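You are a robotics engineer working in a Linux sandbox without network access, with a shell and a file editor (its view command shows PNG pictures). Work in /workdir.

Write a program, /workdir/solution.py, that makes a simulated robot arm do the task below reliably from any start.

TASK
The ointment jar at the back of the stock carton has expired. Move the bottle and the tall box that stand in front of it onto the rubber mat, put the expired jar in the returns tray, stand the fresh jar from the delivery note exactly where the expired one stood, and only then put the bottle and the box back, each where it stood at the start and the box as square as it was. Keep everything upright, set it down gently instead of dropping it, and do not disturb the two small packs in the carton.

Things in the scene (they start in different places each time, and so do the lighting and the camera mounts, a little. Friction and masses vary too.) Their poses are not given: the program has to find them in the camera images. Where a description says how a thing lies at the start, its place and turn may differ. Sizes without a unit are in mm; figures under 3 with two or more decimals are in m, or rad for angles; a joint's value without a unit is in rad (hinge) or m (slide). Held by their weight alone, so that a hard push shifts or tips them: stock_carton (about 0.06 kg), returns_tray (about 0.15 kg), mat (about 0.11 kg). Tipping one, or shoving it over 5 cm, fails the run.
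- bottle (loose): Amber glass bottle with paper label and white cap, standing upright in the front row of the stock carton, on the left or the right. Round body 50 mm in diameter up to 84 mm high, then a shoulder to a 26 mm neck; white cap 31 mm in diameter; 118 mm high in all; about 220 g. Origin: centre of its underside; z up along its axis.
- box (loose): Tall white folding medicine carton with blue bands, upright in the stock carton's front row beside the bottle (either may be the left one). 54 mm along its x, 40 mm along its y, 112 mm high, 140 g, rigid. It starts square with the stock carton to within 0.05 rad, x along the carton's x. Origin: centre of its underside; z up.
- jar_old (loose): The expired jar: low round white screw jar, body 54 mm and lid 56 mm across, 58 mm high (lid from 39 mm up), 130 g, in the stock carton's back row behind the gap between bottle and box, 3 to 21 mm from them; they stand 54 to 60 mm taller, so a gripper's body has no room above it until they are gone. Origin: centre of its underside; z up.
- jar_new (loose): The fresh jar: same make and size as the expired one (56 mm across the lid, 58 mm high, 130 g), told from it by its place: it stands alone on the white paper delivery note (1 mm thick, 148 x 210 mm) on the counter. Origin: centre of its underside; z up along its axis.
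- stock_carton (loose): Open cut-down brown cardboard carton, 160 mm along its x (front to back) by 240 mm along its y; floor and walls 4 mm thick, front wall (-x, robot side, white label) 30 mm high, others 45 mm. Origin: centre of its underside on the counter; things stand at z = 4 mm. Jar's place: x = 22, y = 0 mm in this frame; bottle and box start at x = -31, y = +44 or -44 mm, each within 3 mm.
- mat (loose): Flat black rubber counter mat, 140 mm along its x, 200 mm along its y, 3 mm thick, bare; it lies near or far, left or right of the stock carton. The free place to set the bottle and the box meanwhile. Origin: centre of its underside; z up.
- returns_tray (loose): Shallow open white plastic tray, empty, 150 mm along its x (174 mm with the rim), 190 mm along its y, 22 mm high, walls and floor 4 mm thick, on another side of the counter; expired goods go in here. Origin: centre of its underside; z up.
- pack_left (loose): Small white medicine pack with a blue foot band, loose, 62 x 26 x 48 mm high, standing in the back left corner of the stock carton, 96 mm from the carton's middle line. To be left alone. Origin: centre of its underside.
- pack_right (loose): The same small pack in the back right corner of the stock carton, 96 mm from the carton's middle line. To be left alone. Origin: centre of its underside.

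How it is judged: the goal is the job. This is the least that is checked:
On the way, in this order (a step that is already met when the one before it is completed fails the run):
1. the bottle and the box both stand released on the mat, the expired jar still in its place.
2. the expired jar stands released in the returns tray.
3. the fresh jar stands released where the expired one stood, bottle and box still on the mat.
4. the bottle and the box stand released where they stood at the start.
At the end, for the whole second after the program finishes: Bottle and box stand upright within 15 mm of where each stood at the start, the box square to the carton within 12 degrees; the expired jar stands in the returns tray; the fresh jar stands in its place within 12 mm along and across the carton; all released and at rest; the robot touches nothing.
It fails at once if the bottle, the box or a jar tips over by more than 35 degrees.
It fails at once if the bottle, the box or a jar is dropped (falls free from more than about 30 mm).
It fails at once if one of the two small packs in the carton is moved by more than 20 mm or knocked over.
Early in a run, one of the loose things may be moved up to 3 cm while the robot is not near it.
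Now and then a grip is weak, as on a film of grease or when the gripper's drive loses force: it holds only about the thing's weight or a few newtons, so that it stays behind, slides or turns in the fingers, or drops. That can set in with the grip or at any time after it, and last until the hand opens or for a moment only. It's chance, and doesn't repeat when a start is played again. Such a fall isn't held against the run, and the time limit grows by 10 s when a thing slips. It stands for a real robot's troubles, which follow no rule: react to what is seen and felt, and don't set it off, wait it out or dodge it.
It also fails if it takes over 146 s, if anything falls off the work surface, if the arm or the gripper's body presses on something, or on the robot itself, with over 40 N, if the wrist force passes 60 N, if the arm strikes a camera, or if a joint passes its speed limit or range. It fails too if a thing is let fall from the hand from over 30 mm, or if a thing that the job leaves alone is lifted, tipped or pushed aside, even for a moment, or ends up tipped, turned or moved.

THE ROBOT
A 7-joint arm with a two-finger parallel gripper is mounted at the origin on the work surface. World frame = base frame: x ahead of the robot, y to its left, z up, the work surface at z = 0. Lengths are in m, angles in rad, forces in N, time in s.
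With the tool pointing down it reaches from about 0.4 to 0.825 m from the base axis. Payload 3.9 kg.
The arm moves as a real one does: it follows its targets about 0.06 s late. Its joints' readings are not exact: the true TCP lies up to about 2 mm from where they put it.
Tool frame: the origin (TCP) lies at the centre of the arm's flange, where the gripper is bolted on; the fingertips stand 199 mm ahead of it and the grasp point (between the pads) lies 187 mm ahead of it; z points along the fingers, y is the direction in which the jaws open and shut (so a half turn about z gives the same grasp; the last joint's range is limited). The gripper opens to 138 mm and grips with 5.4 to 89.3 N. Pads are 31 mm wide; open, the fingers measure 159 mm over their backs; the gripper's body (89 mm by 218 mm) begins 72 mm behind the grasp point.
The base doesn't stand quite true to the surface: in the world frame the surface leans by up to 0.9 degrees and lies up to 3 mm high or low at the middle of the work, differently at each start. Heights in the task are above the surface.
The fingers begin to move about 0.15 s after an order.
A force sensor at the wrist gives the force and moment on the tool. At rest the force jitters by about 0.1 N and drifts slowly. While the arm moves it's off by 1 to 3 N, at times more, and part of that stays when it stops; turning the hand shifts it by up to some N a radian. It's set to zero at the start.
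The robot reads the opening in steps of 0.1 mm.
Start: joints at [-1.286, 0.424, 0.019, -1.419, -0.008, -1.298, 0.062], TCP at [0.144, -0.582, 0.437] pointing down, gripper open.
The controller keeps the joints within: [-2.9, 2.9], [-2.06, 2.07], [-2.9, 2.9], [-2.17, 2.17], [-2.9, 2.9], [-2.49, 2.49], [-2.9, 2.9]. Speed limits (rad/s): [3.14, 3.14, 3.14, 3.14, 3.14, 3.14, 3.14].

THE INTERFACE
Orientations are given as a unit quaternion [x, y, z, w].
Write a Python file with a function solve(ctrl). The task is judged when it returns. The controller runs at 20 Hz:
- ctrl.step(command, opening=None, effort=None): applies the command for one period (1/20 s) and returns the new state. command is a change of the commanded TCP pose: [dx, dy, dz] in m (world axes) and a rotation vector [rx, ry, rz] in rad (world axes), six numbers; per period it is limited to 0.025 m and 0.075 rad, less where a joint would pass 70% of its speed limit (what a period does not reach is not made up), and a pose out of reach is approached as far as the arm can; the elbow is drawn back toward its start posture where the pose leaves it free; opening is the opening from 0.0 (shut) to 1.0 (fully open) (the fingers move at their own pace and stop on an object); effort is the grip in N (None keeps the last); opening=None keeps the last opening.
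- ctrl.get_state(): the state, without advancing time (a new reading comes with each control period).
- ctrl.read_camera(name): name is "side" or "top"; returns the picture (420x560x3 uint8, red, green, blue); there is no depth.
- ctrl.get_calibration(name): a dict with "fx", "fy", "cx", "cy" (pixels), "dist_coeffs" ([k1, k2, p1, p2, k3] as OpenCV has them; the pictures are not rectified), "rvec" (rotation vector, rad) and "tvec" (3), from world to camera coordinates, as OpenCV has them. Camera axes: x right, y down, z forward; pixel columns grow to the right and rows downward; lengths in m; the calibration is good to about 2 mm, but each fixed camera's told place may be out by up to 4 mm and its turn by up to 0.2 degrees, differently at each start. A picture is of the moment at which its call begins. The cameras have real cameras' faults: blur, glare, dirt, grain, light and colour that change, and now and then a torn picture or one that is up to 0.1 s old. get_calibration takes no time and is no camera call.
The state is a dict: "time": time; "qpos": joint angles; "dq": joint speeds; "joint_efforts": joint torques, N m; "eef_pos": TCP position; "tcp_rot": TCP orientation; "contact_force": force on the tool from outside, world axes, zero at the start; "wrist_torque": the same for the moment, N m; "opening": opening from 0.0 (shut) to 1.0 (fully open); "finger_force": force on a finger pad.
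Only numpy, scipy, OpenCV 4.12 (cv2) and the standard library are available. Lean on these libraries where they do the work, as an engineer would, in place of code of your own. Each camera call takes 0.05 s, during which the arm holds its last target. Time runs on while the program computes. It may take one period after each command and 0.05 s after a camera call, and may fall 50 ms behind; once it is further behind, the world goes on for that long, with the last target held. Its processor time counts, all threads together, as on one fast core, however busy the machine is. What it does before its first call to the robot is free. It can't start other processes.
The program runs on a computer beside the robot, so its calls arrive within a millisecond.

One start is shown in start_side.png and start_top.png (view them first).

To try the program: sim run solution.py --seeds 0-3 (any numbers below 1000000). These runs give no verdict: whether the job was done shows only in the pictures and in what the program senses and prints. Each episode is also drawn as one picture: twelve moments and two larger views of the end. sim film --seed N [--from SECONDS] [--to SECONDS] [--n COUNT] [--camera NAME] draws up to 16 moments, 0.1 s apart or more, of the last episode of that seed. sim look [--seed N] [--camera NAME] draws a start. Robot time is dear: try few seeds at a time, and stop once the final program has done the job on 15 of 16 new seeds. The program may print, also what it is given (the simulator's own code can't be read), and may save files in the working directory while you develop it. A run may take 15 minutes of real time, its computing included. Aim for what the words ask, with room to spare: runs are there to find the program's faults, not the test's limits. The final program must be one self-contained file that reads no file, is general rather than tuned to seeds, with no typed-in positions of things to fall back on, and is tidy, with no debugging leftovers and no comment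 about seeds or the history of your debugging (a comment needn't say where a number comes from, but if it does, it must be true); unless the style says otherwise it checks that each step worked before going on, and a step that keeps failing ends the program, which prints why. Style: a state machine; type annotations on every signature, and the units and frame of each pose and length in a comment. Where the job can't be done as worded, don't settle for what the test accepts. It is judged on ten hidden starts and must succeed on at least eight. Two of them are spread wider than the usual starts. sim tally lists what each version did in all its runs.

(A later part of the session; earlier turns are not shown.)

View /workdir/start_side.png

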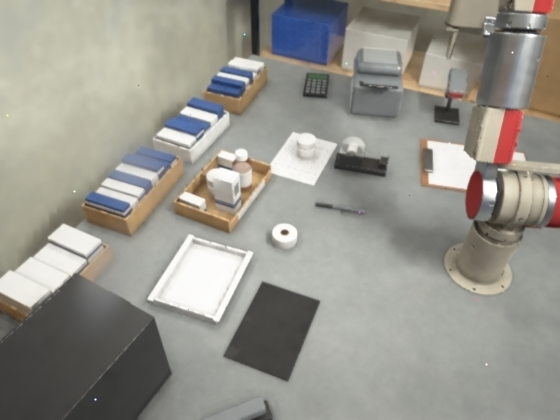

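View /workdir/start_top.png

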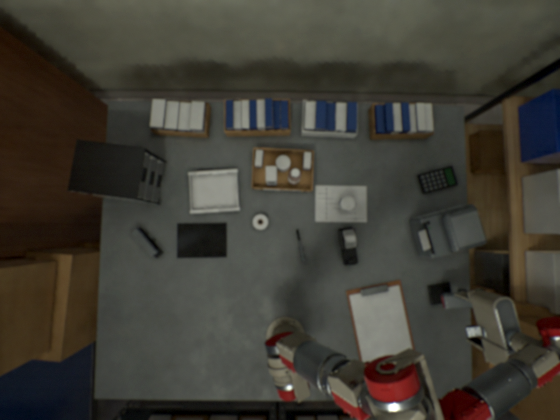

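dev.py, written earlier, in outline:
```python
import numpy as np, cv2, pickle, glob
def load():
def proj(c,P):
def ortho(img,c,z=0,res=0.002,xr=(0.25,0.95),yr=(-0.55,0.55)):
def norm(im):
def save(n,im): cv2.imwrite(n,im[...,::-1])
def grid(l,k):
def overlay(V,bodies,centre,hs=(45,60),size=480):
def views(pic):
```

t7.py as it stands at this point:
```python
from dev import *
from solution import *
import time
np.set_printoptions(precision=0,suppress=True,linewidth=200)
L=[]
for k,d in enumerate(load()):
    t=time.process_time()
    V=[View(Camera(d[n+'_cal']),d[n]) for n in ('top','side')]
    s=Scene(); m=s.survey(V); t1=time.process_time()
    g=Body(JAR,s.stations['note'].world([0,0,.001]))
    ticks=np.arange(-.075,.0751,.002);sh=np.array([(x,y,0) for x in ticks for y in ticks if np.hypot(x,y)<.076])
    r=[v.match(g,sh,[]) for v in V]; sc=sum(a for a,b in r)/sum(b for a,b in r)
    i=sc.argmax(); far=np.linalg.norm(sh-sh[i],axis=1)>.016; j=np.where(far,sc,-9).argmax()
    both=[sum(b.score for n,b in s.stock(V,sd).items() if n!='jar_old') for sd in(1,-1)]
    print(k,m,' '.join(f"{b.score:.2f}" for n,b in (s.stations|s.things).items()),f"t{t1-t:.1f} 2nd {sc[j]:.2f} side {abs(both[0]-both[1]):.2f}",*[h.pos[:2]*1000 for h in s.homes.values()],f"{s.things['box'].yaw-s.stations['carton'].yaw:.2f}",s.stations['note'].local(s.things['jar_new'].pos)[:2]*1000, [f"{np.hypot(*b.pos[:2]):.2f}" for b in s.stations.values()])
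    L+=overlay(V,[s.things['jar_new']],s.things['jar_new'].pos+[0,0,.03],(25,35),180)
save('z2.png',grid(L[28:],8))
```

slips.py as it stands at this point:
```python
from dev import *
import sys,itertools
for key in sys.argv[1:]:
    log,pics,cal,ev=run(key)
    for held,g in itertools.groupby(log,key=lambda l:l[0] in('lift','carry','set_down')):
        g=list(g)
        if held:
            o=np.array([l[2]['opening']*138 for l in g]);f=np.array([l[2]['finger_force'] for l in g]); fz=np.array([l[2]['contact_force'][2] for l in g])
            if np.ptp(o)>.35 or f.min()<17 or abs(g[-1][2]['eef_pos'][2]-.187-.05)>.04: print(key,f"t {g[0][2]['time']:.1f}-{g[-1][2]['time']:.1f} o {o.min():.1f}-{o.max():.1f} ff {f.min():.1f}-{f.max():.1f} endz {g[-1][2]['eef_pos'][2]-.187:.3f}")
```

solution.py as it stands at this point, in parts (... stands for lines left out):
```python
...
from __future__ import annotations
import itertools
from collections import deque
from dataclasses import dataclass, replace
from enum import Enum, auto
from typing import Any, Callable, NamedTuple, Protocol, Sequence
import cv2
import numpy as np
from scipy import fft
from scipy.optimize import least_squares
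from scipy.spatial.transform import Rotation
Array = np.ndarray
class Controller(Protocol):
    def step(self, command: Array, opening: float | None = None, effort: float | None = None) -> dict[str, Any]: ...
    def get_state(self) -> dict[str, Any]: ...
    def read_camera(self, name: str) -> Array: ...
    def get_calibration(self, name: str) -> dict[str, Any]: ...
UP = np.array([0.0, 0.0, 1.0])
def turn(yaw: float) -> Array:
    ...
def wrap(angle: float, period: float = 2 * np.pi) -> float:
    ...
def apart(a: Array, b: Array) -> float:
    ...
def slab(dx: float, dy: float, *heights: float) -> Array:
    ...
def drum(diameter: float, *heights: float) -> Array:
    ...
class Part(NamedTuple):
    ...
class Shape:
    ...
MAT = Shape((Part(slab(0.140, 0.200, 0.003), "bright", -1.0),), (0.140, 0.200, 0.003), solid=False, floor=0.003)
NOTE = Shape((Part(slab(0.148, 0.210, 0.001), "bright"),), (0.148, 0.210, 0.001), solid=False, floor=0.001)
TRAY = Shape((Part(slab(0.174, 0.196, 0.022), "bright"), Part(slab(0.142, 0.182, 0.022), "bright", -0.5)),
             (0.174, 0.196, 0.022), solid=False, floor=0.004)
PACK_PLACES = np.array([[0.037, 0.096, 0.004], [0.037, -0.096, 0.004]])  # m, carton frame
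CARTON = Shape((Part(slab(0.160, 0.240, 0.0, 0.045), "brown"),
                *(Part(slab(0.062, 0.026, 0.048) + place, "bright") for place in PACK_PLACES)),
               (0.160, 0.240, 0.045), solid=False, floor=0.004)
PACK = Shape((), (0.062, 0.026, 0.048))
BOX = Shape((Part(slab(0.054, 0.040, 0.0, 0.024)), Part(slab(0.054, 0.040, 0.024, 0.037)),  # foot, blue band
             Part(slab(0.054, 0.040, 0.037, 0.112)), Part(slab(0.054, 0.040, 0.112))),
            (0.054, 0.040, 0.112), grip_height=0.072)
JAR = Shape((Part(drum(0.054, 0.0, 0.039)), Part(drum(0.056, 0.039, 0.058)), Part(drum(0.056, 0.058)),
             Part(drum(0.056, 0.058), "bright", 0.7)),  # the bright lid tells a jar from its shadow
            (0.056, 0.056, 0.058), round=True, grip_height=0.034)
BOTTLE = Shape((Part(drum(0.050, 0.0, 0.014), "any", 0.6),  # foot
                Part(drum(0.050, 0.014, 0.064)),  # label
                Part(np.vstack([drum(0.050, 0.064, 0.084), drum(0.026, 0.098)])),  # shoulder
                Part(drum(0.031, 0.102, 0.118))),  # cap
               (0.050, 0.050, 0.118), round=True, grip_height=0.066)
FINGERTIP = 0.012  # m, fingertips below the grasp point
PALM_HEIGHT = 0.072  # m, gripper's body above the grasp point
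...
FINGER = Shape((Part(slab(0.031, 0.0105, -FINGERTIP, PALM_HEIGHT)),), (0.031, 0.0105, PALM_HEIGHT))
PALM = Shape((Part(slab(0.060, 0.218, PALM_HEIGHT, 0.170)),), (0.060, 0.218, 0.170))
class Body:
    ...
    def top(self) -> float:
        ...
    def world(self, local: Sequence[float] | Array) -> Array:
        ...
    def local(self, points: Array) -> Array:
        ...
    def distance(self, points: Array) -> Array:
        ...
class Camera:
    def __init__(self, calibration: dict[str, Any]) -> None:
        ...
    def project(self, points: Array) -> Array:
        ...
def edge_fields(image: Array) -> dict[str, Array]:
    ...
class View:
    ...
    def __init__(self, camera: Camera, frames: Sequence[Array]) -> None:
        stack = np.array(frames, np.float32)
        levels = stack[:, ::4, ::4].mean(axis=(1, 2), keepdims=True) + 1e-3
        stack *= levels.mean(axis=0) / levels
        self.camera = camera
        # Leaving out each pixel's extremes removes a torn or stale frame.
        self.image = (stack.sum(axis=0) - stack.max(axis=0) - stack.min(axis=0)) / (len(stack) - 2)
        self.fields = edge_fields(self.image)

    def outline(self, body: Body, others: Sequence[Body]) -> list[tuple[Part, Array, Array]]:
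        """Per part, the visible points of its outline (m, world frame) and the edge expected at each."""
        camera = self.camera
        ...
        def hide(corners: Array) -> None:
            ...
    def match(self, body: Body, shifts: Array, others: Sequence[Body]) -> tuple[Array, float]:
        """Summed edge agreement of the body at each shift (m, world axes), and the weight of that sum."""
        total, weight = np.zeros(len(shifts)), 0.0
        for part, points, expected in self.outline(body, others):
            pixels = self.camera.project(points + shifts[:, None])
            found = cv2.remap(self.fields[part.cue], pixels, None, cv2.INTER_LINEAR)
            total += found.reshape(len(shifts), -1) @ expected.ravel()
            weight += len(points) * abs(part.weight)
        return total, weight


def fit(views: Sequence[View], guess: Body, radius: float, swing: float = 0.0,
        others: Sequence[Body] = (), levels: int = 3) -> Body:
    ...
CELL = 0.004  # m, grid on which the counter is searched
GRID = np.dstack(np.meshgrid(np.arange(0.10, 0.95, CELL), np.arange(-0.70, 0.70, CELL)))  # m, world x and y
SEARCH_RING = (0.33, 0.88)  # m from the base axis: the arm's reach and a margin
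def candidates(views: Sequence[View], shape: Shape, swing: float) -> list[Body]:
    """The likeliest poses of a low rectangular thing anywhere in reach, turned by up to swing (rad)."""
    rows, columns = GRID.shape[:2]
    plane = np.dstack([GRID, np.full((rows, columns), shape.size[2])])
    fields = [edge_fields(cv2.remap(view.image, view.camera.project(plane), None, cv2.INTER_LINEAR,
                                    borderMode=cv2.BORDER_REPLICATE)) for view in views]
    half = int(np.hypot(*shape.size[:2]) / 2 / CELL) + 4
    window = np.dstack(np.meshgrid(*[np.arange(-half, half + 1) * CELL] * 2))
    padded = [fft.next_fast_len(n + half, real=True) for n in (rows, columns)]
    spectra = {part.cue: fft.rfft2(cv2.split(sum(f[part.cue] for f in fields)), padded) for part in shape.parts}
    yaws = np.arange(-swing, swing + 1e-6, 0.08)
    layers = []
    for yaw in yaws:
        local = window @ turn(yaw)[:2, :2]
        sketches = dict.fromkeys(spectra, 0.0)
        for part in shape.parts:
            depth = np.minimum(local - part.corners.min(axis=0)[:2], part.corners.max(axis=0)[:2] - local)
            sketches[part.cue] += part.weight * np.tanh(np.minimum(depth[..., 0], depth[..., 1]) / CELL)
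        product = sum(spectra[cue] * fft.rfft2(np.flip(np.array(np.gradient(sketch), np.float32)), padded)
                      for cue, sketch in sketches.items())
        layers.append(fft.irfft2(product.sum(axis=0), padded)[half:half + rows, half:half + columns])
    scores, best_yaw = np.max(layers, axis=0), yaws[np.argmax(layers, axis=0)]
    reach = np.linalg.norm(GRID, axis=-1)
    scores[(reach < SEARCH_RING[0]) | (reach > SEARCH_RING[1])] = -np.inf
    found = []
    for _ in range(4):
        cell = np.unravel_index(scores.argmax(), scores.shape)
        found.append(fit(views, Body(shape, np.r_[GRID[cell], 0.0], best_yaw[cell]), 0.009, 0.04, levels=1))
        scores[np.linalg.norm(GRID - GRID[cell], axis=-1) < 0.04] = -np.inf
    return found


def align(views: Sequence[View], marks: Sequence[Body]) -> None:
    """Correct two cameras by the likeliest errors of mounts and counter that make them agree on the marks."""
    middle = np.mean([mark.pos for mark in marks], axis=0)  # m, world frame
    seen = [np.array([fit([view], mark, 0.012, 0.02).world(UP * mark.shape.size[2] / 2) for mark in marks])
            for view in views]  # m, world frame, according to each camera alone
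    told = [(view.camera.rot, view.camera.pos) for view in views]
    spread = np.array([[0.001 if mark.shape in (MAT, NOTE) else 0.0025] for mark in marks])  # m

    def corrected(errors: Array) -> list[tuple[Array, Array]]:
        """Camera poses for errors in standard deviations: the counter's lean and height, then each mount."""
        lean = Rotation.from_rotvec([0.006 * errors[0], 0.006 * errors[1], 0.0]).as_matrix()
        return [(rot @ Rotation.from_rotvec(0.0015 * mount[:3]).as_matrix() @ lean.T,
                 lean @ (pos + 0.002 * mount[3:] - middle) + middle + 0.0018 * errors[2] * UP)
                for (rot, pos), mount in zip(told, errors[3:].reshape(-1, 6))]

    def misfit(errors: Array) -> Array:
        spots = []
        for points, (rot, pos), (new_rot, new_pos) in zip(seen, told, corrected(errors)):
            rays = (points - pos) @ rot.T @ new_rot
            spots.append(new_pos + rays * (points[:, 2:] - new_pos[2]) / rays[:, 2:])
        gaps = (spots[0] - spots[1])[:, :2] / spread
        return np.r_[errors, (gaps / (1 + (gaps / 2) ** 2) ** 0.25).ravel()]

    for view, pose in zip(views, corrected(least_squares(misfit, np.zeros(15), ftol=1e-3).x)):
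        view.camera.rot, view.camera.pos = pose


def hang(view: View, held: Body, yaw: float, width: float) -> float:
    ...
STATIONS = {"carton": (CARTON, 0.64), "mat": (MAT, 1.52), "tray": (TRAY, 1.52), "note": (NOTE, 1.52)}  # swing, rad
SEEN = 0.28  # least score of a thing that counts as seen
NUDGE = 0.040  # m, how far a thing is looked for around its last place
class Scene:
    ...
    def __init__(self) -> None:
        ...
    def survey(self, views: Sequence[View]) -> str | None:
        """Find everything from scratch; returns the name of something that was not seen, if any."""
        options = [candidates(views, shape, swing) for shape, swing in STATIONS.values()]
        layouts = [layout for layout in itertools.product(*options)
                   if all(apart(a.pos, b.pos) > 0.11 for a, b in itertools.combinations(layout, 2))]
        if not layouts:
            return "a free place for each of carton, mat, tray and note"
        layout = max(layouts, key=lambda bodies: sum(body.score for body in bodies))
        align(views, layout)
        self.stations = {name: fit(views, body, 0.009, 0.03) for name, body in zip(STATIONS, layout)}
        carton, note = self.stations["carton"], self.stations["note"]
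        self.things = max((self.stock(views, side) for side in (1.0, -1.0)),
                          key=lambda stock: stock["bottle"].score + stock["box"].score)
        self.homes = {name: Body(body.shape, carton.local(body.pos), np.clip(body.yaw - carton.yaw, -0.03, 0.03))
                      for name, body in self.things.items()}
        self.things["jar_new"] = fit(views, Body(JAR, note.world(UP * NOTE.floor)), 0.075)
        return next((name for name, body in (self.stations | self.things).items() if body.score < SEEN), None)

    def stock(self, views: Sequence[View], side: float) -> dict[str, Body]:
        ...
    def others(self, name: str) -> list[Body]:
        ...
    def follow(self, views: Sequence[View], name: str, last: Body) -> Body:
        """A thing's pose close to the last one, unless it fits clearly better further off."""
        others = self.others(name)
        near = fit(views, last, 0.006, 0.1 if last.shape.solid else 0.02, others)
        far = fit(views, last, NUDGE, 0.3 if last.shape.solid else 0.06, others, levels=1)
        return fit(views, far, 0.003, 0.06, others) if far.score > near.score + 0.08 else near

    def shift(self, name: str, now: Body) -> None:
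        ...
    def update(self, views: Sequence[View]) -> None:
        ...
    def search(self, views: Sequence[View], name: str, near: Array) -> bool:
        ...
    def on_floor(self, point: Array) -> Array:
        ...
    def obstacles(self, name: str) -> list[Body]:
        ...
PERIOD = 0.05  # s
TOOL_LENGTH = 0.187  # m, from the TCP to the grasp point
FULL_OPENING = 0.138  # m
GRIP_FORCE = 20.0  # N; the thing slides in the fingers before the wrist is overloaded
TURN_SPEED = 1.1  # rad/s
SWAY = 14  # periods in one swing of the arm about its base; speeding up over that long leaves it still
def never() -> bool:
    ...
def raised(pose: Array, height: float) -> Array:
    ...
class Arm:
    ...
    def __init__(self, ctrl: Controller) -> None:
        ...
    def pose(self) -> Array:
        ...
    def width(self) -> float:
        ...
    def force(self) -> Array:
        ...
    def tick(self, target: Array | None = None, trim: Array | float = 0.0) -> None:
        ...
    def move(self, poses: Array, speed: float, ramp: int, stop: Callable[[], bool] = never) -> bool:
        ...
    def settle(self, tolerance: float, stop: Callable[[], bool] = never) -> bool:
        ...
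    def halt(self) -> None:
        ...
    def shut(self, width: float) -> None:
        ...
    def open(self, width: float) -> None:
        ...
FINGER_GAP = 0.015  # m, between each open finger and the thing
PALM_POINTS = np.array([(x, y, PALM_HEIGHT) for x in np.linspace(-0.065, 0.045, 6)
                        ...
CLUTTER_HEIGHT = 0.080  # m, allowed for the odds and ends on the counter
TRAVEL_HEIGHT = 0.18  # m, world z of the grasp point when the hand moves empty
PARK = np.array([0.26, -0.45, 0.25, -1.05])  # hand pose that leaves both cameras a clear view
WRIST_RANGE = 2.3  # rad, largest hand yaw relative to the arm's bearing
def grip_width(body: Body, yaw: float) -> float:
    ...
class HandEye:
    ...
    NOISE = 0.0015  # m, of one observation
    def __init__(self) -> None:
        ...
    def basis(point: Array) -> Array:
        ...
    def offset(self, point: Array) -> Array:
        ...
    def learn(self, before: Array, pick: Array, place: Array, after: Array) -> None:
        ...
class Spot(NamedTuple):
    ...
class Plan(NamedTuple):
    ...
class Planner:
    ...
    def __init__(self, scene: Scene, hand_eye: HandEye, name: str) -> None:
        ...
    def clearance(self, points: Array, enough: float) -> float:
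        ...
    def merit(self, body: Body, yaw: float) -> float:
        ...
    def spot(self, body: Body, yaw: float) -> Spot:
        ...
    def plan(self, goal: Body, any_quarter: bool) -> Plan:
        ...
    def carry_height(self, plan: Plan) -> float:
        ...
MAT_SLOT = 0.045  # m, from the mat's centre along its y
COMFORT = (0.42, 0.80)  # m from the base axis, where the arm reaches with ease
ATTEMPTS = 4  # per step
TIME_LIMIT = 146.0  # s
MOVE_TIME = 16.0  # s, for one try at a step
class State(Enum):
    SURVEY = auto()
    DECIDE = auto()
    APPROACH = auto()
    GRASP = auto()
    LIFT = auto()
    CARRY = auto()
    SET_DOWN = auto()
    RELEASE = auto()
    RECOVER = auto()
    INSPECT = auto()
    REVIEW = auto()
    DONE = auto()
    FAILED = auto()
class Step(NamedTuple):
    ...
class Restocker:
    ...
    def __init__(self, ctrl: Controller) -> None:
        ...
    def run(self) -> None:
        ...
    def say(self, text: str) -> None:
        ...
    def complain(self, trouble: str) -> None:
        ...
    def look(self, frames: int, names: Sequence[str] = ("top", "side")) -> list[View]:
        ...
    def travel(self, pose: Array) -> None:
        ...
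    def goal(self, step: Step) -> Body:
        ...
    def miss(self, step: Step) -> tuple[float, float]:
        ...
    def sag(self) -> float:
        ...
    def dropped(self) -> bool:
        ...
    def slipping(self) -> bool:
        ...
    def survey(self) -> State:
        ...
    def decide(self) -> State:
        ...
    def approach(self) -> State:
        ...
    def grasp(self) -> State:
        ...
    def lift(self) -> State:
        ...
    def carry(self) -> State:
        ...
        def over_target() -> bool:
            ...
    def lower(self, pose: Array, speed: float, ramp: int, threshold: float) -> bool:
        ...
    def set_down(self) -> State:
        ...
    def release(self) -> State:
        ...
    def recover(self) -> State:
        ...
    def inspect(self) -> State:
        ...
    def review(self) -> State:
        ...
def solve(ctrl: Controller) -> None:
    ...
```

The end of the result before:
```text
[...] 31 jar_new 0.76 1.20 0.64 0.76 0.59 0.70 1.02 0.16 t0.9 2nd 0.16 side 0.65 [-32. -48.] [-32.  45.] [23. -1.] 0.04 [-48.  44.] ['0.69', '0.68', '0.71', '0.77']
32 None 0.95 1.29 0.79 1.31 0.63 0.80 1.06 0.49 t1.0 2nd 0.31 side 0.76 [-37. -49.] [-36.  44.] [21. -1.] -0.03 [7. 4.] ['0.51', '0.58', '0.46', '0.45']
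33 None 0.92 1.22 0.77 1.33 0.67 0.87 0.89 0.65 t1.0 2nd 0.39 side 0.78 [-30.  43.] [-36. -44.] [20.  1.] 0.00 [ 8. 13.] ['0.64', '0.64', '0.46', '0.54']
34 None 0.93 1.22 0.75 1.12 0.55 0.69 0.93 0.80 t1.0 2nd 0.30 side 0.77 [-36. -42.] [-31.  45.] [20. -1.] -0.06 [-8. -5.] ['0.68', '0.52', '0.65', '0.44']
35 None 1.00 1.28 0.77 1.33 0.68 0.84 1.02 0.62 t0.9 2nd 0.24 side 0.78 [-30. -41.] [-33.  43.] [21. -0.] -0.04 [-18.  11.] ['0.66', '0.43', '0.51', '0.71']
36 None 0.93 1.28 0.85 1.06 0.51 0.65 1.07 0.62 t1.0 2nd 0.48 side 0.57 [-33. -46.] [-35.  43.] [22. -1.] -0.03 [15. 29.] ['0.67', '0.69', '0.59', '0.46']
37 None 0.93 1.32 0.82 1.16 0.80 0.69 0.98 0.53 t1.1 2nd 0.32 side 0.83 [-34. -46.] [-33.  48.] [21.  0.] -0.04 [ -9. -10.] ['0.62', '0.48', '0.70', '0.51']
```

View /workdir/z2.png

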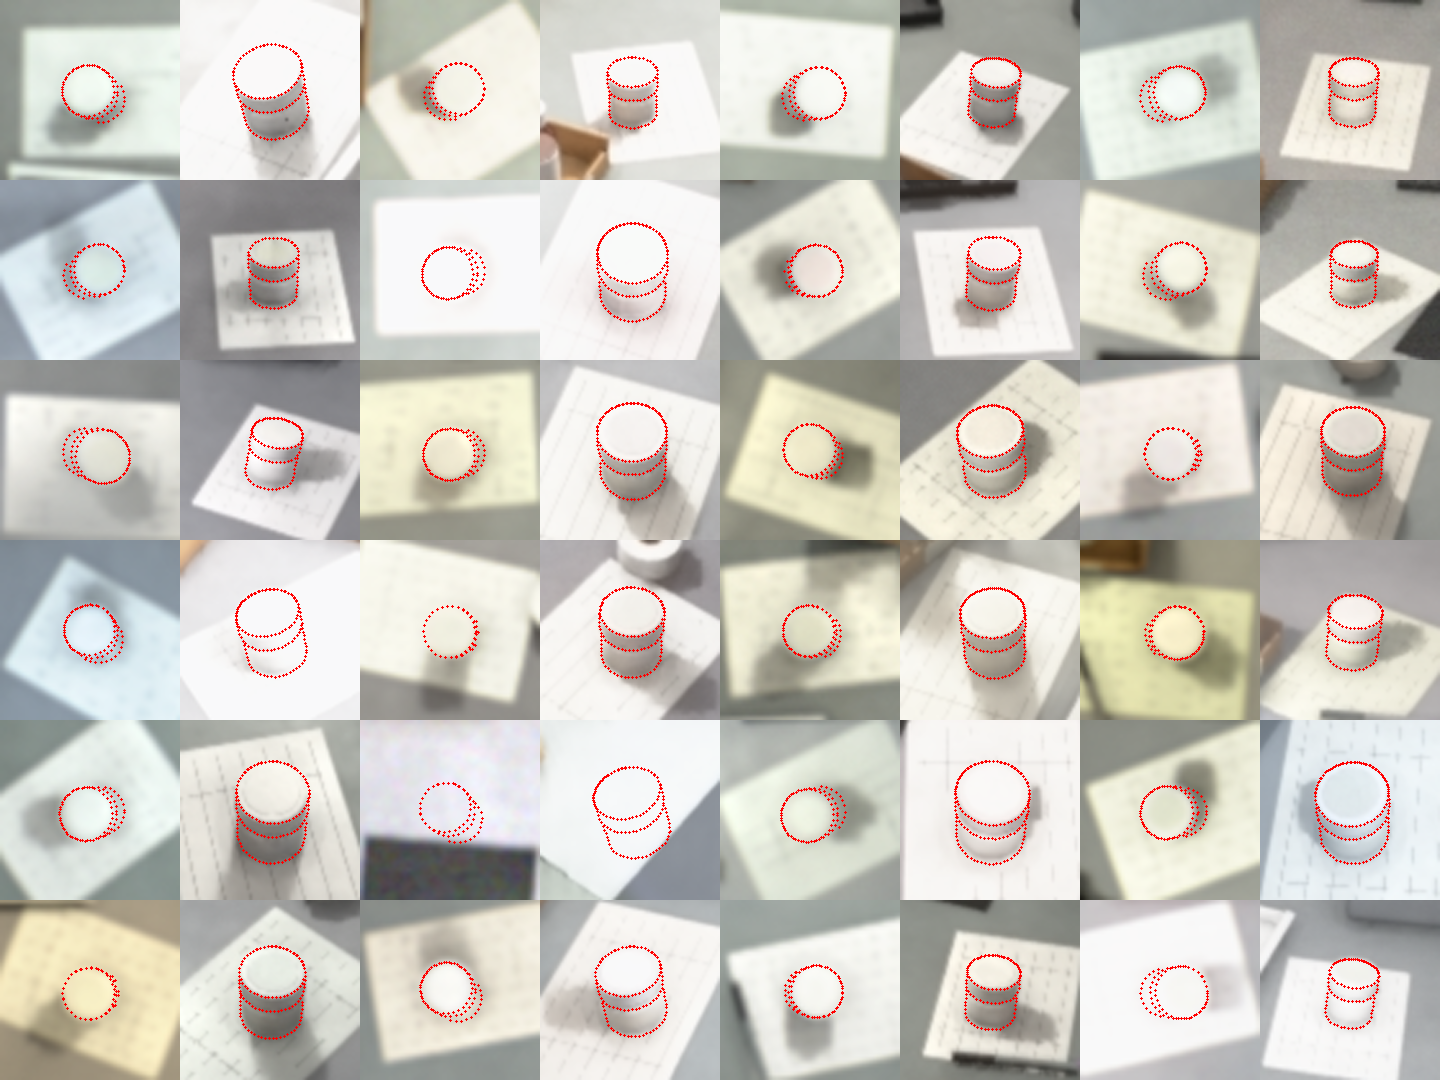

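```bash
cd /workdir; cat > t14.py <<'E'
from dev import *
from solution import *
d=load()[31]
V=[View(Camera(d[n+'_cal']),d[n]) for n in ('top','side')]
for n,(sh,sw) in STATIONS.items(): print(n,[(b.pos[:2].round(3).tolist(),round(b.yaw,2),round(b.score,2)) for b in candidates(V,sh,sw)])
save('z.png',np.hstack([cv2.resize(v.image.clip(0,255).astype(np.uint8),None,fx=1.7,fy=1.7) for v in V]))
E
python3 t14.py
```

View /workdir/z.png

```text
carton [([0.687, 0.061], np.float64(-0.0), 0.66), ([0.744, 0.103], np.float64(0.08), 0.19), ([0.821, 0.065], np.float64(0.02), 0.12), ([0.885, 0.066], np.float64(0.05), 0.04)]
mat [([0.565, 0.361], np.float64(-0.05), 1.03), ([0.397, -0.595], np.float64(0.08), 0.57), ([0.569, 0.428], np.float64(-0.05), 0.55), ([0.256, -0.619], np.float64(-1.36), 0.52)]
tray [([0.672, -0.237], np.float64(0.08), 0.54), ([0.673, -0.271], np.float64(0.08), 0.27), ([0.668, -0.176], np.float64(0.05), 0.28), ([0.638, -0.24], np.float64(0.08), 0.31)]
note [([0.709, 0.304], np.float64(-0.05), 0.71), ([0.484, -0.185], np.float64(0.16), 0.6), ([0.712, 0.39], np.float64(-0.03), 0.53), ([0.712, 0.347], np.float64(-0.08), 0.54)]
```

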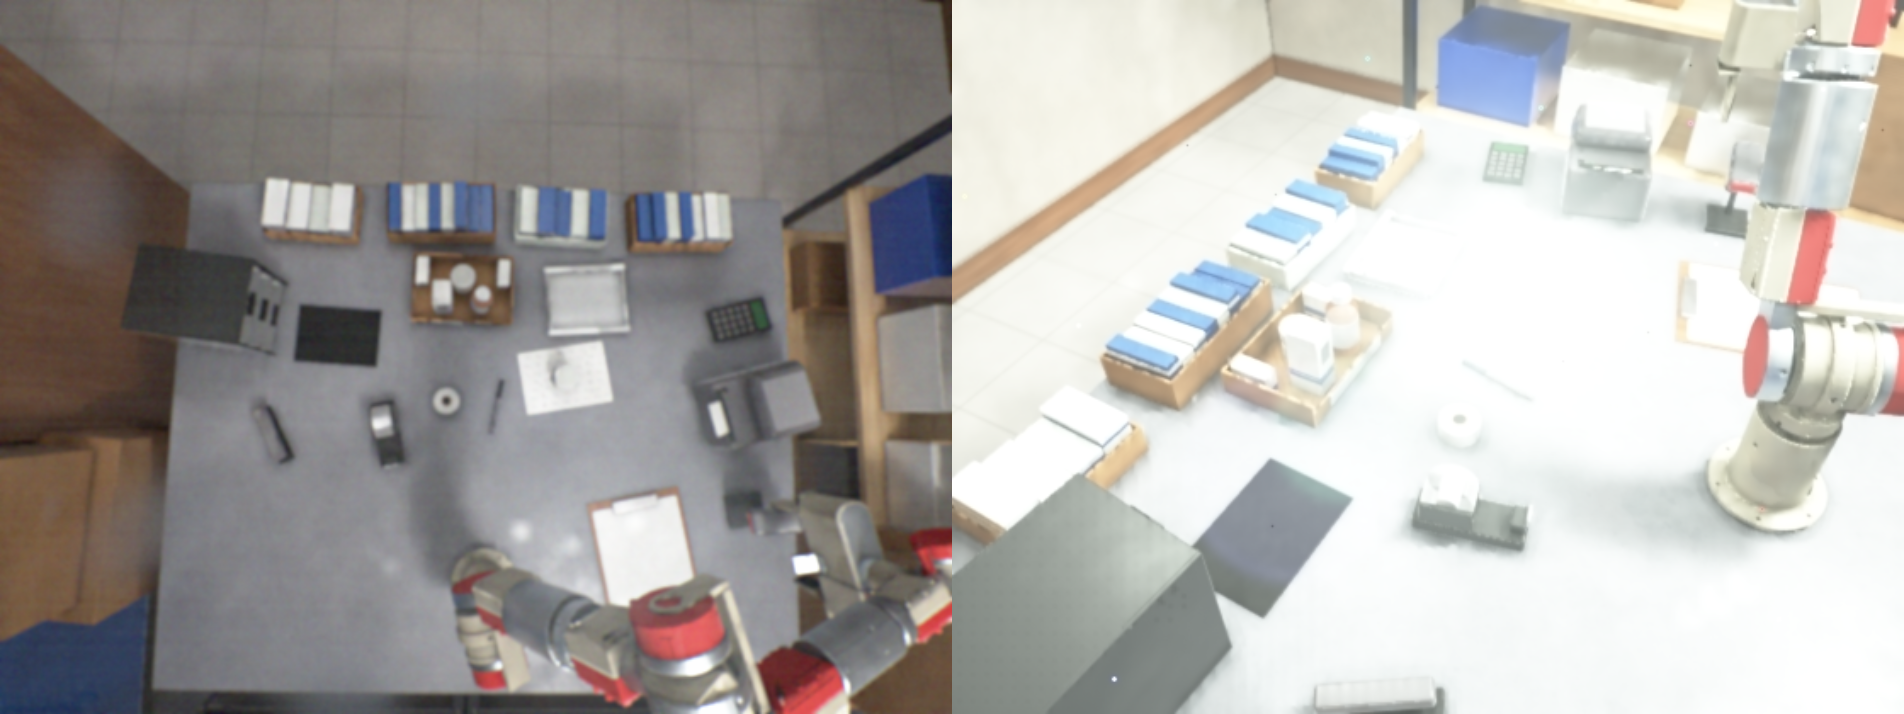

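```bash
cd /workdir; python3 - <<'E'
s=open('solution.py').read()
def rep(a,b):
    global s
    assert s.count(a)==1,a
    s=s.replace(a,b)
rep('''        self.fields = edge_fields(self.image)
''','''        self.fields = edge_fields(self.image)
        # An edge that is missing where the picture is blown out tells little against a pose.
        darkest = cv2.erode(cv2.cvtColor(self.image, cv2.COLOR_RGB2GRAY), np.ones((5, 5), np.uint8))
        self.trust = np.where(darkest > 245, 0.35, 1.0).astype(np.float32)
''')
rep('''            weight += len(points) * abs(part.weight)
''','''            trust = cv2.remap(self.trust, self.camera.project(points[None]), None, cv2.INTER_NEAREST)
            weight += float(trust.sum()) * abs(part.weight)
''')
rep('''    spectra = {part.cue: fft.rfft2(cv2.split(sum(f[part.cue] for f in fields)), padded) for part in shape.parts}
''','''    spectra = {part.cue: fft.rfft2([cv2.split(field[part.cue]) for field in fields], padded) for part in shape.parts}
''')
rep('''        layers.append(fft.irfft2(product.sum(axis=0), padded)[half:half + rows, half:half + columns])
''','''        per_view = fft.irfft2(product.sum(axis=1), padded)[:, half:half + rows, half:half + columns]
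        layers.append(per_view.mean(axis=0) + per_view.max(axis=0))
''')
rep('''        found.append(fit(views, Body(shape, np.r_[GRID[cell], 0.0], best_yaw[cell]), 0.009, 0.04, levels=1))
''','''        guess = Body(shape, np.r_[GRID[cell], 0.0], best_yaw[cell])
        worse, better = sorted((fit([view], guess, 0.012, 0.04, levels=1) for view in views), key=lambda b: b.score)
        found.append(replace(better, score=0.75 * better.score + 0.25 * worse.score))
''')
rep('''    """The likeliest poses of a low rectangular thing anywhere in reach, turned by up to swing (rad)."""
''','''    """The likeliest poses of a low rectangular thing anywhere in reach, turned by up to swing (rad).

    The view that shows it better counts for more, as glare can hide it from the other altogether.
    """
''')
rep('''    seen = [np.array([fit([view], mark, 0.012, 0.02).world(UP * mark.shape.size[2] / 2) for mark in marks])
            for view in views]  # m, world frame, according to each camera alone
''','''    fits = [[fit([view], mark, 0.015, 0.02) for mark in marks] for view in views]
    seen = [np.array([body.world(UP * body.shape.size[2] / 2) for body in row]) for row in fits]  # m, world frame
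''')
rep('''for mark in marks])  # m

''','''for mark in marks])  # m
    spread[np.min([[body.score for body in row] for row in fits], axis=0) < 0.45] = 0.02

''')
rep('''        options = [candidates(views, shape, swing) for shape, swing in STATIONS.values()]
        layouts = [layout for layout in itertools.product(*options)
''','''        options = {name: candidates(views, shape, swing) for name, (shape, swing) in STATIONS.items()}
        options["note"] = [replace(note, score=note.score + fit(views, Body(JAR, note.pos), 0.05, levels=1).score)
                           for note in options["note"]]
        layouts = [layout for layout in itertools.product(*options.values())
''')
rep("fit(views, body, 0.009, 0.03) for name, body in zip","fit(views, body, 0.012, 0.03) for name, body in zip")
open('solution.py','w').write(s)
E
python3 - <<'E'
import sys; sys.path.insert(0,'/workdir')
from dev import *
for k in (5,9,12,19,31): print(k,[np.percentile(np.mean(load()[k][n],0).mean(-1),[50,90,99]).round() for n in('top','side')])
E
python3 t7.py | cut -c1-160
```

```text
5 [array([116., 180., 234.]), array([202., 241., 255.])]
9 [array([178., 248., 255.]), array([136., 176., 237.])]
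12 [array([184., 248., 255.]), array([101., 155., 199.])]
19 [array([187., 243., 255.]), array([196., 243., 255.])]
31 [array([122., 161., 240.]), array([241., 254., 255.])]
0 None 0.92 1.26 0.80 1.21 0.56 0.79 0.95 0.73 t2.3 2nd 0.26 side 0.71 [-29. -43.] [-32.  45.] [21.  0.] 0.00 [ -0. -10.] ['0.61', '0.51', '0.53', '0.60']
1 None 0.92 1.26 0.76 1.28 0.64 0.86 0.86 0.63 t1.8 2nd 0.37 side 0.81 [-33.  49.] [-33. -44.] [21.  2.] 0.05 [ 4. 26.] ['0.64', '0.62', '0.50', '0.67']
2 None 0.93 1.27 0.75 1.26 0.71 0.74 1.05 0.51 t2.4 2nd 0.24 side 0.71 [-31. -43.] [-35.  45.] [22.  1.] -0.04 [-10.  15.] ['0.60', '0.63', '0.43', '0.60']
3 None 0.88 1.27 0.82 1.24 0.55 0.73 1.09 0.80 t1.9 2nd 0.25 side 0.64 [-33. -43.] [-31.  46.] [21.  0.] 0.00 [ 5. -6.] ['0.68', '0.72', '0.58', '0.46']
4 None 0.81 1.22 0.73 1.20 0.63 0.79 0.93 0.46 t1.5 2nd 0.30 side 0.74 [-30. -44.] [-29.  42.] [24. -1.] -0.02 [-7. 26.] ['0.68', '0.68', '0.57', '0.51']
5 None 0.91 1.34 0.84 1.13 0.74 0.73 0.90 0.57 t1.8 2nd 0.39 side 0.79 [-32. -43.] [-28.  41.] [24. -2.] -0.06 [-7. 19.] ['0.62', '0.45', '0.60', '0.62']
6 None 0.84 1.30 0.76 1.19 0.59 0.64 0.97 0.57 t2.0 2nd 0.38 side 0.49 [-31.  42.] [-34. -42.] [21.  1.] 0.02 [  7. -17.] ['0.69', '0.67', '0.50', '0.47']
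7 None 0.99 1.26 0.68 0.97 0.63 0.81 0.96 0.52 t1.9 2nd 0.21 side 0.79 [-35. -46.] [-34.  43.] [21. -3.] 0.00 [-15.  -6.] ['0.67', '0.53', '0.61', '0.50']
8 None 0.89 1.24 0.79 1.13 0.63 0.78 1.06 0.71 t2.1 2nd 0.31 side 0.70 [-33.  43.] [-33. -43.] [23.  1.] 0.02 [-1.  3.] ['0.67', '0.61', '0.44', '0.45']
9 None 0.87 1.30 0.69 1.02 0.77 0.74 0.84 0.73 t1.9 2nd 0.29 side 0.88 [-31. -42.] [-29.  48.] [22. -0.] -0.05 [-16. -22.] ['0.59', '0.56', '0.63', '0.46']
10 None 0.91 1.26 0.81 1.25 0.71 0.85 0.96 0.77 t1.3 2nd 0.26 side 0.79 [-31.  47.] [-34. -43.] [22.  0.] 0.00 [ -9. -21.] ['0.65', '0.42', '0.71', '0.58']
11 None 0.95 1.28 0.81 1.25 0.59 0.75 1.02 0.60 t1.5 2nd 0.39 side 0.75 [-31. -43.] [-28.  46.] [24.  0.] -0.07 [-15.  14.] ['0.64', '0.44', '0.65', '0.68']
12 None 0.93 1.18 0.65 1.25 0.52 0.70 1.01 0.70 t1.6 2nd 0.28 side 0.57 [-31. -45.] [-31.  44.] [23. -1.] -0.04 [ -4. -20.] ['0.68', '0.44', '0.65', '0.69']
13 None 0.88 1.25 0.77 0.97 0.56 0.80 1.05 0.86 t1.7 2nd 0.28 side 0.76 [-27.  42.] [-35. -44.] [22.  0.] -0.04 [  2. -26.] ['0.64', '0.64', '0.43', '0.50']
14 None 0.89 1.28 0.69 1.13 0.54 0.71 1.03 0.67 t1.4 2nd 0.32 side 0.64 [-32.  43.] [-34. -43.] [23. -1.] -0.05 [-8. 17.] ['0.63', '0.42', '0.55', '0.68']
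15 None 0.90 1.30 0.77 1.12 0.42 0.73 0.92 0.51 t1.3 2nd 0.39 side 0.66 [-34. -44.] [-33.  41.] [22. -1.] -0.02 [20. 22.] ['0.66', '0.45', '0.70', '0.63']
16 None 0.91 1.26 0.76 1.24 0.43 0.69 1.10 0.62 t1.4 2nd 0.25 side 0.63 [-32. -45.] [-30.  46.] [23. -1.] 0.06 [-13. -12.] ['0.56', '0.59', '0.43', '0.56']
17 None 0.85 1.25 0.70 1.29 0.66 0.84 0.95 0.65 t1.2 2nd 0.39 side 0.69 [-30.  42.] [-34. -46.] [21.  0.] 0.03 [ 6. 10.] ['0.68', '0.44', '0.66', '0.63']
18 None 0.92 1.26 0.80 1.27 0.58 0.83 1.03 0.54 t1.6 2nd 0.28 side 0.74 [-32.  40.] [-34. -44.] [20.  1.] -0.03 [ 8. 13.] ['0.59', '0.51', '0.45', '0.61']
19 None 0.83 1.27 0.96 1.21 0.62 0.70 0.89 0.75 t1.4 2nd 0.49 side 0.72 [-33. -45.] [-30.  41.] [24. -2.] -0.03 [-7.  8.] ['0.66', '0.47', '0.69', '0.48']
20 None 0.93 1.27 0.78 1.31 0.63 0.75 1.03 0.58 t1.4 2nd 0.38 side 0.64 [-32.  41.] [-33. -43.] [21. -1.] -0.02 [ 0. 10.] ['0.67', '0.70', '0.48', '0.50']
21 None 0.82 1.24 0.65 1.22 0.48 0.66 0.96 0.70 t1.3 2nd 0.25 side 0.56 [-29.  40.] [-31. -42.] [22.  2.] -0.05 [ 1. -7.] ['0.66', '0.54', '0.47', '0.67']
22 None 0.93 1.21 0.80 1.30 0.52 0.71 0.98 0.41 t1.3 2nd 0.32 side 0.44 [-33.  45.] [-31. -43.] [21.  1.] 0.00 [15. 16.] ['0.65', '0.67', '0.43', '0.43']
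23 None 0.93 1.22 0.81 1.30 0.47 0.72 1.15 0.62 t1.3 2nd 0.28 side 0.56 [-29. -46.] [-31.  47.] [23. -1.] 0.04 [-10. -19.] ['0.57', '0.49', '0.63', '0.51']
24 None 0.90 1.26 0.72 1.34 0.59 0.72 1.00 0.69 t1.4 2nd 0.32 side 0.56 [-30.  42.] [-34. -43.] [21.  2.] 0.00 [ 4. 19.] ['0.67', '0.61', '0.50', '0.57']
25 None 0.92 1.25 0.79 1.29 0.48 0.73 0.91 0.55 t1.2 2nd 0.32 side 0.70 [-30. -48.] [-29.  43.] [23. -2.] -0.03 [-19. -24.] ['0.67', '0.64', '0.45', '0.47']
26 None 0.88 1.31 0.74 1.22 0.64 0.81 1.00 0.69 t1.4 2nd 0.32 side 0.69 [-32.  45.] [-31. -47.] [22.  1.] 0.02 [ 8. 22.] ['0.66', '0.43', '0.45', '0.69']
27 None 0.91 1.25 0.77 1.24 0.60 0.72 1.08 0.54 t1.5 2nd 0.23 side 0.72 [-35. -41.] [-34.  43.] [23. -0.] -0.07 [-13. -25.] ['0.61', '0.45', '0.68', '0.48']
28 None 0.82 1.28 0.81 1.25 0.43 0.66 1.13 0.67 t1.4 2nd 0.29 side 0.47 [-33. -46.] [-34.  44.] [22. -0.] 0.08 [-14.  -0.] ['0.67', '0.60', '0.45', '0.56']
29 None 0.95 1.09 0.72 1.07 0.67 0.70 1.08 0.82 t1.3 2nd 0.25 side 0.67 [-33. -45.] [-35.  46.] [21. -0.] -0.03 [ 19. -16.] ['0.61', '0.70', '0.44', '0.45']
30 None 0.95 1.26 0.76 1.34 0.60 0.83 1.03 0.62 t1.2 2nd 0.28 side 0.77 [-36.  46.] [-31. -41.] [22.  6.] 0.00 [ -8. -13.] ['0.57', '0.61', '0.43', '0.48']
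31 None 0.80 1.20 0.90 0.90 0.61 0.72 1.00 0.30 t1.3 2nd 0.23 side 0.62 [-33. -49.] [-33.  44.] [23. -1.] 0.04 [ 42. -65.] ['0.69', '0.68', '0.71', '0.52']
32 None 0.95 1.29 0.79 1.31 0.63 0.80 1.06 0.49 t1.5 2nd 0.31 side 0.76 [-37. -49.] [-36.  44.] [21. -1.] -0.03 [7. 4.] ['0.51', '0.58', '0.46', '0.45']
33 None 0.92 1.22 0.77 1.33 0.67 0.87 0.87 0.65 t1.7 2nd 0.39 side 0.78 [-30.  43.] [-36. -45.] [20.  1.] 0.00 [ 8. 13.] ['0.64', '0.64', '0.46', '0.54']
34 None 0.93 1.22 0.75 1.12 0.54 0.69 0.94 0.80 t1.7 2nd 0.30 side 0.76 [-36. -42.] [-31.  45.] [20. -1.] -0.06 [-8. -5.] ['0.68', '0.52', '0.65', '0.44']
35 None 1.00 1.28 0.77 1.33 0.68 0.84 1.02 0.62 t1.7 2nd 0.26 side 0.77 [-30. -41.] [-33.  43.] [21.  0.] -0.04 [-18.  11.] ['0.66', '0.43', '0.51', '0.71']
36 None 0.93 1.28 0.85 1.05 0.51 0.64 1.07 0.62 t1.6 2nd 0.48 side 0.54 [-33. -46.] [-35.  44.] [22. -1.] -0.03 [15. 29.] ['0.67', '0.69', '0.59', '0.46']
37 None 0.93 1.32 0.83 1.16 0.80 0.73 0.98 0.62 t1.5 2nd 0.42 side 0.81 [-34. -46.] [-33.  48.] [21. -0.] -0.06 [ -9. -10.] ['0.62', '0.48', '0.70', '0.51']
```

```bash
cd /workdir; cat > t15.py <<'E'
from dev import *
from solution import *
np.set_printoptions(precision=3,suppress=True)
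d=load()[31]
V=[View(Camera(d[n+'_cal']),d[n]) for n in ('top','side')]
s=Scene(); s.survey(V); n=s.stations['note']
j=fit(V,Body(JAR,n.pos+[0,0,.001]),.04); print(n.local(j.pos),j.score,[(n.local((b:=fit([v],Body(JAR,n.pos+[0,0,.001]),.04)).pos),b.score) for v in V])
A=Shape(JAR.parts[:3],JAR.size,True); j2=fit(V,Body(A,n.pos+[0,0,.001]),.07); print(n.local(j2.pos),j2.score)
L=overlay(V,[j],n.pos,(35,45),500)
for v,h in zip(V,(35,45)):
    u,w=v.camera.project(n.pos).astype(int); c=v.image[w-h:w+h,u-h:u+h]; lo=np.percentile(c,20); print(lo,c.max())
    L.append(cv2.resize(np.clip((c-lo)/(c.max()-lo)*255,0,255).astype(np.uint8),(500,500),interpolation=cv2.INTER_CUBIC))
save('z.png',grid(L,4))
E
python3 t15.py
```

View /workdir/z.png

```text
[-0.003  0.006  0.001] 0.22544976842639886 [(array([-0.003,  0.006,  0.001]), 0.323082365832486), (array([ 0.04 , -0.019,  0.001]), 0.13819496182460977)]
[-0.004  0.001  0.001] 0.25256830579984224
154.96126 246.34961
256.1694 256.28275
```

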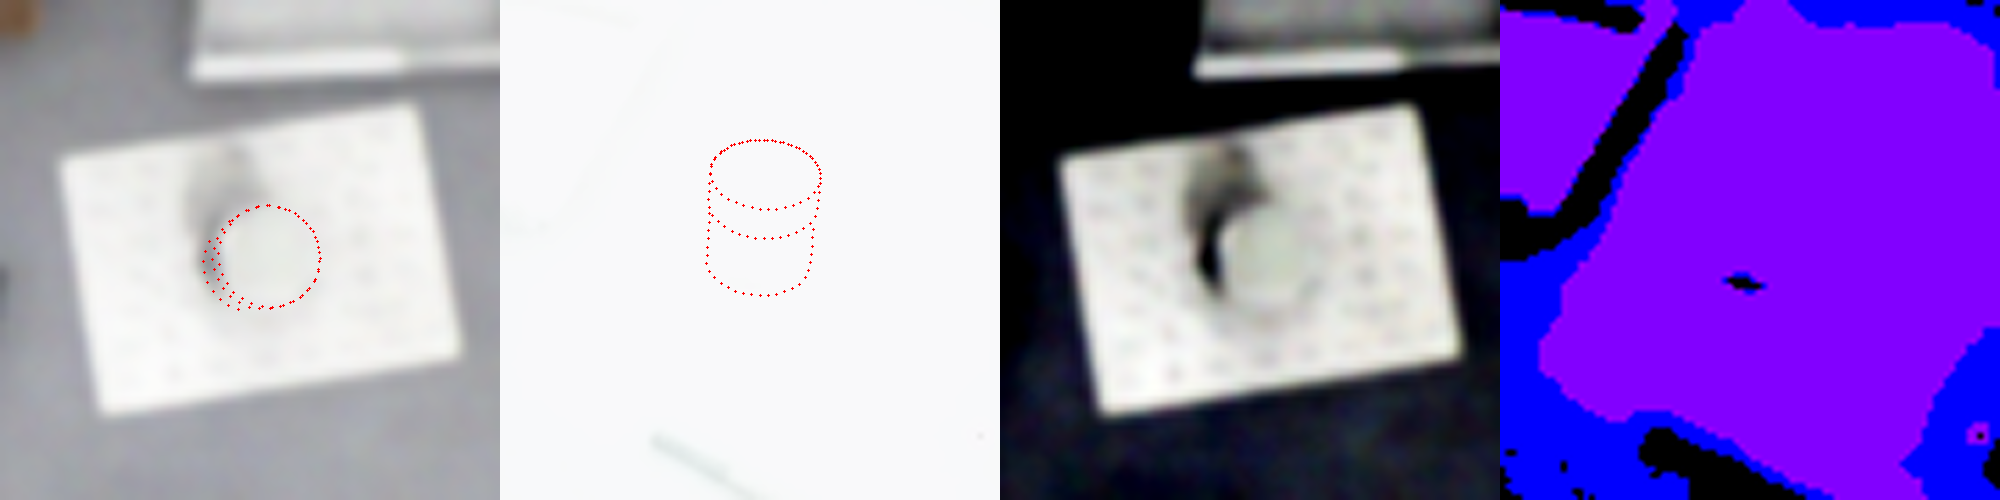

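```bash
cd /workdir; python3 - <<'E'
s=open('solution.py').read()
def rep(a,b):
    global s
    assert s.count(a)==1,a
    s=s.replace(a,b)
rep('''        self.things["jar_new"] = fit(views, Body(JAR, note.world(UP * NOTE.floor)), 0.075)
        return next((name for name, body in (self.stations | self.things).items() if body.score < SEEN), None)
''','''        near, far = (fit(views, Body(JAR, note.world(UP * NOTE.floor)), radius) for radius in (0.042, 0.075))
        self.things["jar_new"] = far if far.score > near.score + 0.15 else near
        # White on white, the fresh jar may be faint; the width of the grip will confirm it.
        return next((name for name, body in (self.stations | self.things).items()
                     if body.score < (SEEN / 2 if name == "jar_new" else SEEN)), None)
''')
rep("far.score > near.score + 0.08","far.score > near.score + 0.12")
open('solution.py','w').write(s)
E
python3 t7.py | cut -c1-160 | sed -n '30,33p'; cat > go.sh <<'E'
sim run ${2:-wrap.py} --seeds $1 > out.txt; grep -v drawn out.txt | grep -v "printed:" | sed 's/peaks (forces.*limit)//'; K=$(grep " log " out.txt | awk '{print $2}'); python3 slips.py $K
E
rm data/r[0-9]*; time bash go.sh 100-107
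```

```text
29 None 0.95 1.09 0.72 1.07 0.67 0.70 1.08 0.82 t2.0 2nd 0.25 side 0.67 [-33. -45.] [-35.  46.] [21. -0.] -0.03 [ 19. -16.] ['0.61', '0.70', '0.44', '0.45']
30 None 0.95 1.26 0.76 1.34 0.60 0.83 1.03 0.62 t1.5 2nd 0.28 side 0.77 [-36.  46.] [-31. -41.] [22.  6.] 0.00 [ -8. -13.] ['0.57', '0.61', '0.43', '0.48']
31 None 0.80 1.20 0.90 0.90 0.61 0.72 1.00 0.23 t1.6 2nd 0.23 side 0.62 [-33. -49.] [-33.  44.] [23. -1.] 0.04 [-3.  6.] ['0.69', '0.68', '0.71', '0.52']
32 None 0.95 1.29 0.79 1.31 0.63 0.80 1.06 0.49 t1.6 2nd 0.31 side 0.76 [-37. -49.] [-36.  44.] [21. -1.] -0.03 [7. 4.] ['0.51', '0.58', '0.46', '0.45']
seed 100: ran (95.83 s, 3.53 s of it while the program computed)
  : {'wrist_N': 13.89, 'joint_speed': 0.51}
      16.1 s  box is in place (mat), 3 mm from its goal
      30.9 s  bottle is in place (mat), 1 mm from its goal
      46.8 s  jar_old is in place (tray), 2 mm from its goal
      64.7 s  jar_new is in place (carton), 1 mm from its goal
      79.9 s  bottle is in place (carton), 2 mm from its goal
      94.4 s  box is in place (carton), 2 mm from its goal
      94.4 s  job done
    log 95669_24695
seed 101: ran (92.44 s, 3.54 s of it while the program computed)
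  : {'wrist_N': 11.67, 'joint_speed': 0.46}
      17.5 s  bottle is in place (mat), 6 mm from its goal
      31.2 s  box is in place (mat), 3 mm from its goal
      47.9 s  jar_old is in place (tray), 3 mm from its goal
      63.7 s  jar_new is in place (carton), 5 mm from its goal
      76.6 s  box is in place (carton), 2 mm from its goal
      91.1 s  bottle is in place (carton), 1 mm from its goal
      91.1 s  job done
    log 21518_24697
seed 102: ran (95.17 s, 2.67 s of it while the program computed)
  : {'wrist_N': 11.2, 'joint_speed': 0.4}
      19.0 s  box is in place (mat), 2 mm from its goal
      33.6 s  bottle is in place (mat), 1 mm from its goal
      47.3 s  jar_old is in place (tray), 4 mm from its goal
      62.0 s  jar_new is in place (carton), 2 mm from its goal
      77.3 s  bottle is in place (carton), 3 mm from its goal
      93.8 s  box is in place (carton), 1 mm from its goal
      93.8 s  job done
    log 88909_24701
seed 103: ran (104.08 s, 4.78 s of it while the program computed)
  : {'wrist_N': 6.23, 'joint_speed': 0.53}
      20.5 s  bottle is in place (mat), 11 mm from its goal
      35.0 s  box is in place (mat), 2 mm from its goal
      39.8 s  jar_old is slipping
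      41.4 s  jar_old touched down -12 mm early
      59.5 s  jar_old is in place (tray), 9 mm from its goal
      73.4 s  jar_new is in place (carton), 2 mm from its goal
      87.6 s  box is in place (carton), 2 mm from its goal
     102.6 s  bottle is in place (carton), 2 mm from its goal
     102.6 s  job done
    log 67358_24730
seed 104: ran (104.61 s, 3.21 s of it while the program computed)
  : {'wrist_N': 5.97, 'joint_speed': 0.47}
      17.6 s  box is in place (mat), 6 mm from its goal
      31.8 s  bottle is in place (mat), 1 mm from its goal
      46.8 s  jar_old is in place (tray), 3 mm from its goal
      60.8 s  jar_new stands 7 mm and 0 degrees off
      73.7 s  jar_new is in place (carton), 1 mm from its goal
      88.4 s  bottle is in place (carton), 3 mm from its goal
     103.2 s  box is in place (carton), 1 mm from its goal
     103.2 s  job done
    log 48486_24872
seed 105: ran (97.77 s, 3.67 s of it while the program computed)
  : {'wrist_N': 14.55, 'joint_speed': 0.46}
      19.1 s  box is in place (mat), 3 mm from its goal
      33.3 s  bottle is in place (mat), 1 mm from its goal
      50.2 s  jar_old is in place (tray), 1 mm from its goal
      65.7 s  jar_new is in place (carton), 5 mm from its goal
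      80.8 s  bottle is in place (carton), 3 mm from its goal
      96.4 s  box is in place (carton), 3 mm from its goal
      96.4 s  job done
    log 41187_24858
seed 106: ran (93.84 s, 3.39 s of it while the program computed)
  : {'wrist_N': 8.17, 'joint_speed': 0.51}
      18.6 s  box is in place (mat), 1 mm from its goal
      32.9 s  bottle is in place (mat), 1 mm from its goal
      46.9 s  jar_old is in place (tray), 5 mm from its goal
      62.1 s  jar_new is in place (carton), 3 mm from its goal
      76.7 s  bottle is in place (carton), 3 mm from its goal
      92.4 s  box is in place (carton), 2 mm from its goal
      92.4 s  job done
    log 32196_24854
seed 107: ran (93.67 s, 3.47 s of it while the program computed)
  : {'wrist_N': 8.17, 'joint_speed': 0.49}
      18.1 s  box is in place (mat), 1 mm from its goal
      34.3 s  bottle is in place (mat), 2 mm from its goal
      49.6 s  jar_old is in place (tray), 1 mm from its goal
      64.0 s  jar_new is in place (carton), 1 mm from its goal
      77.4 s  bottle is in place (carton), 4 mm from its goal
      92.3 s  box is in place (carton), 3 mm from its goal
      92.3 s  job done
    log 97939_24884
8 run
67358_24730 t 39.8-41.4 o 55.2-56.0 ff 1.9-14.9 endz 0.026

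real	6m2.746s
user	0m0.771s
sys	0m0.191s
```

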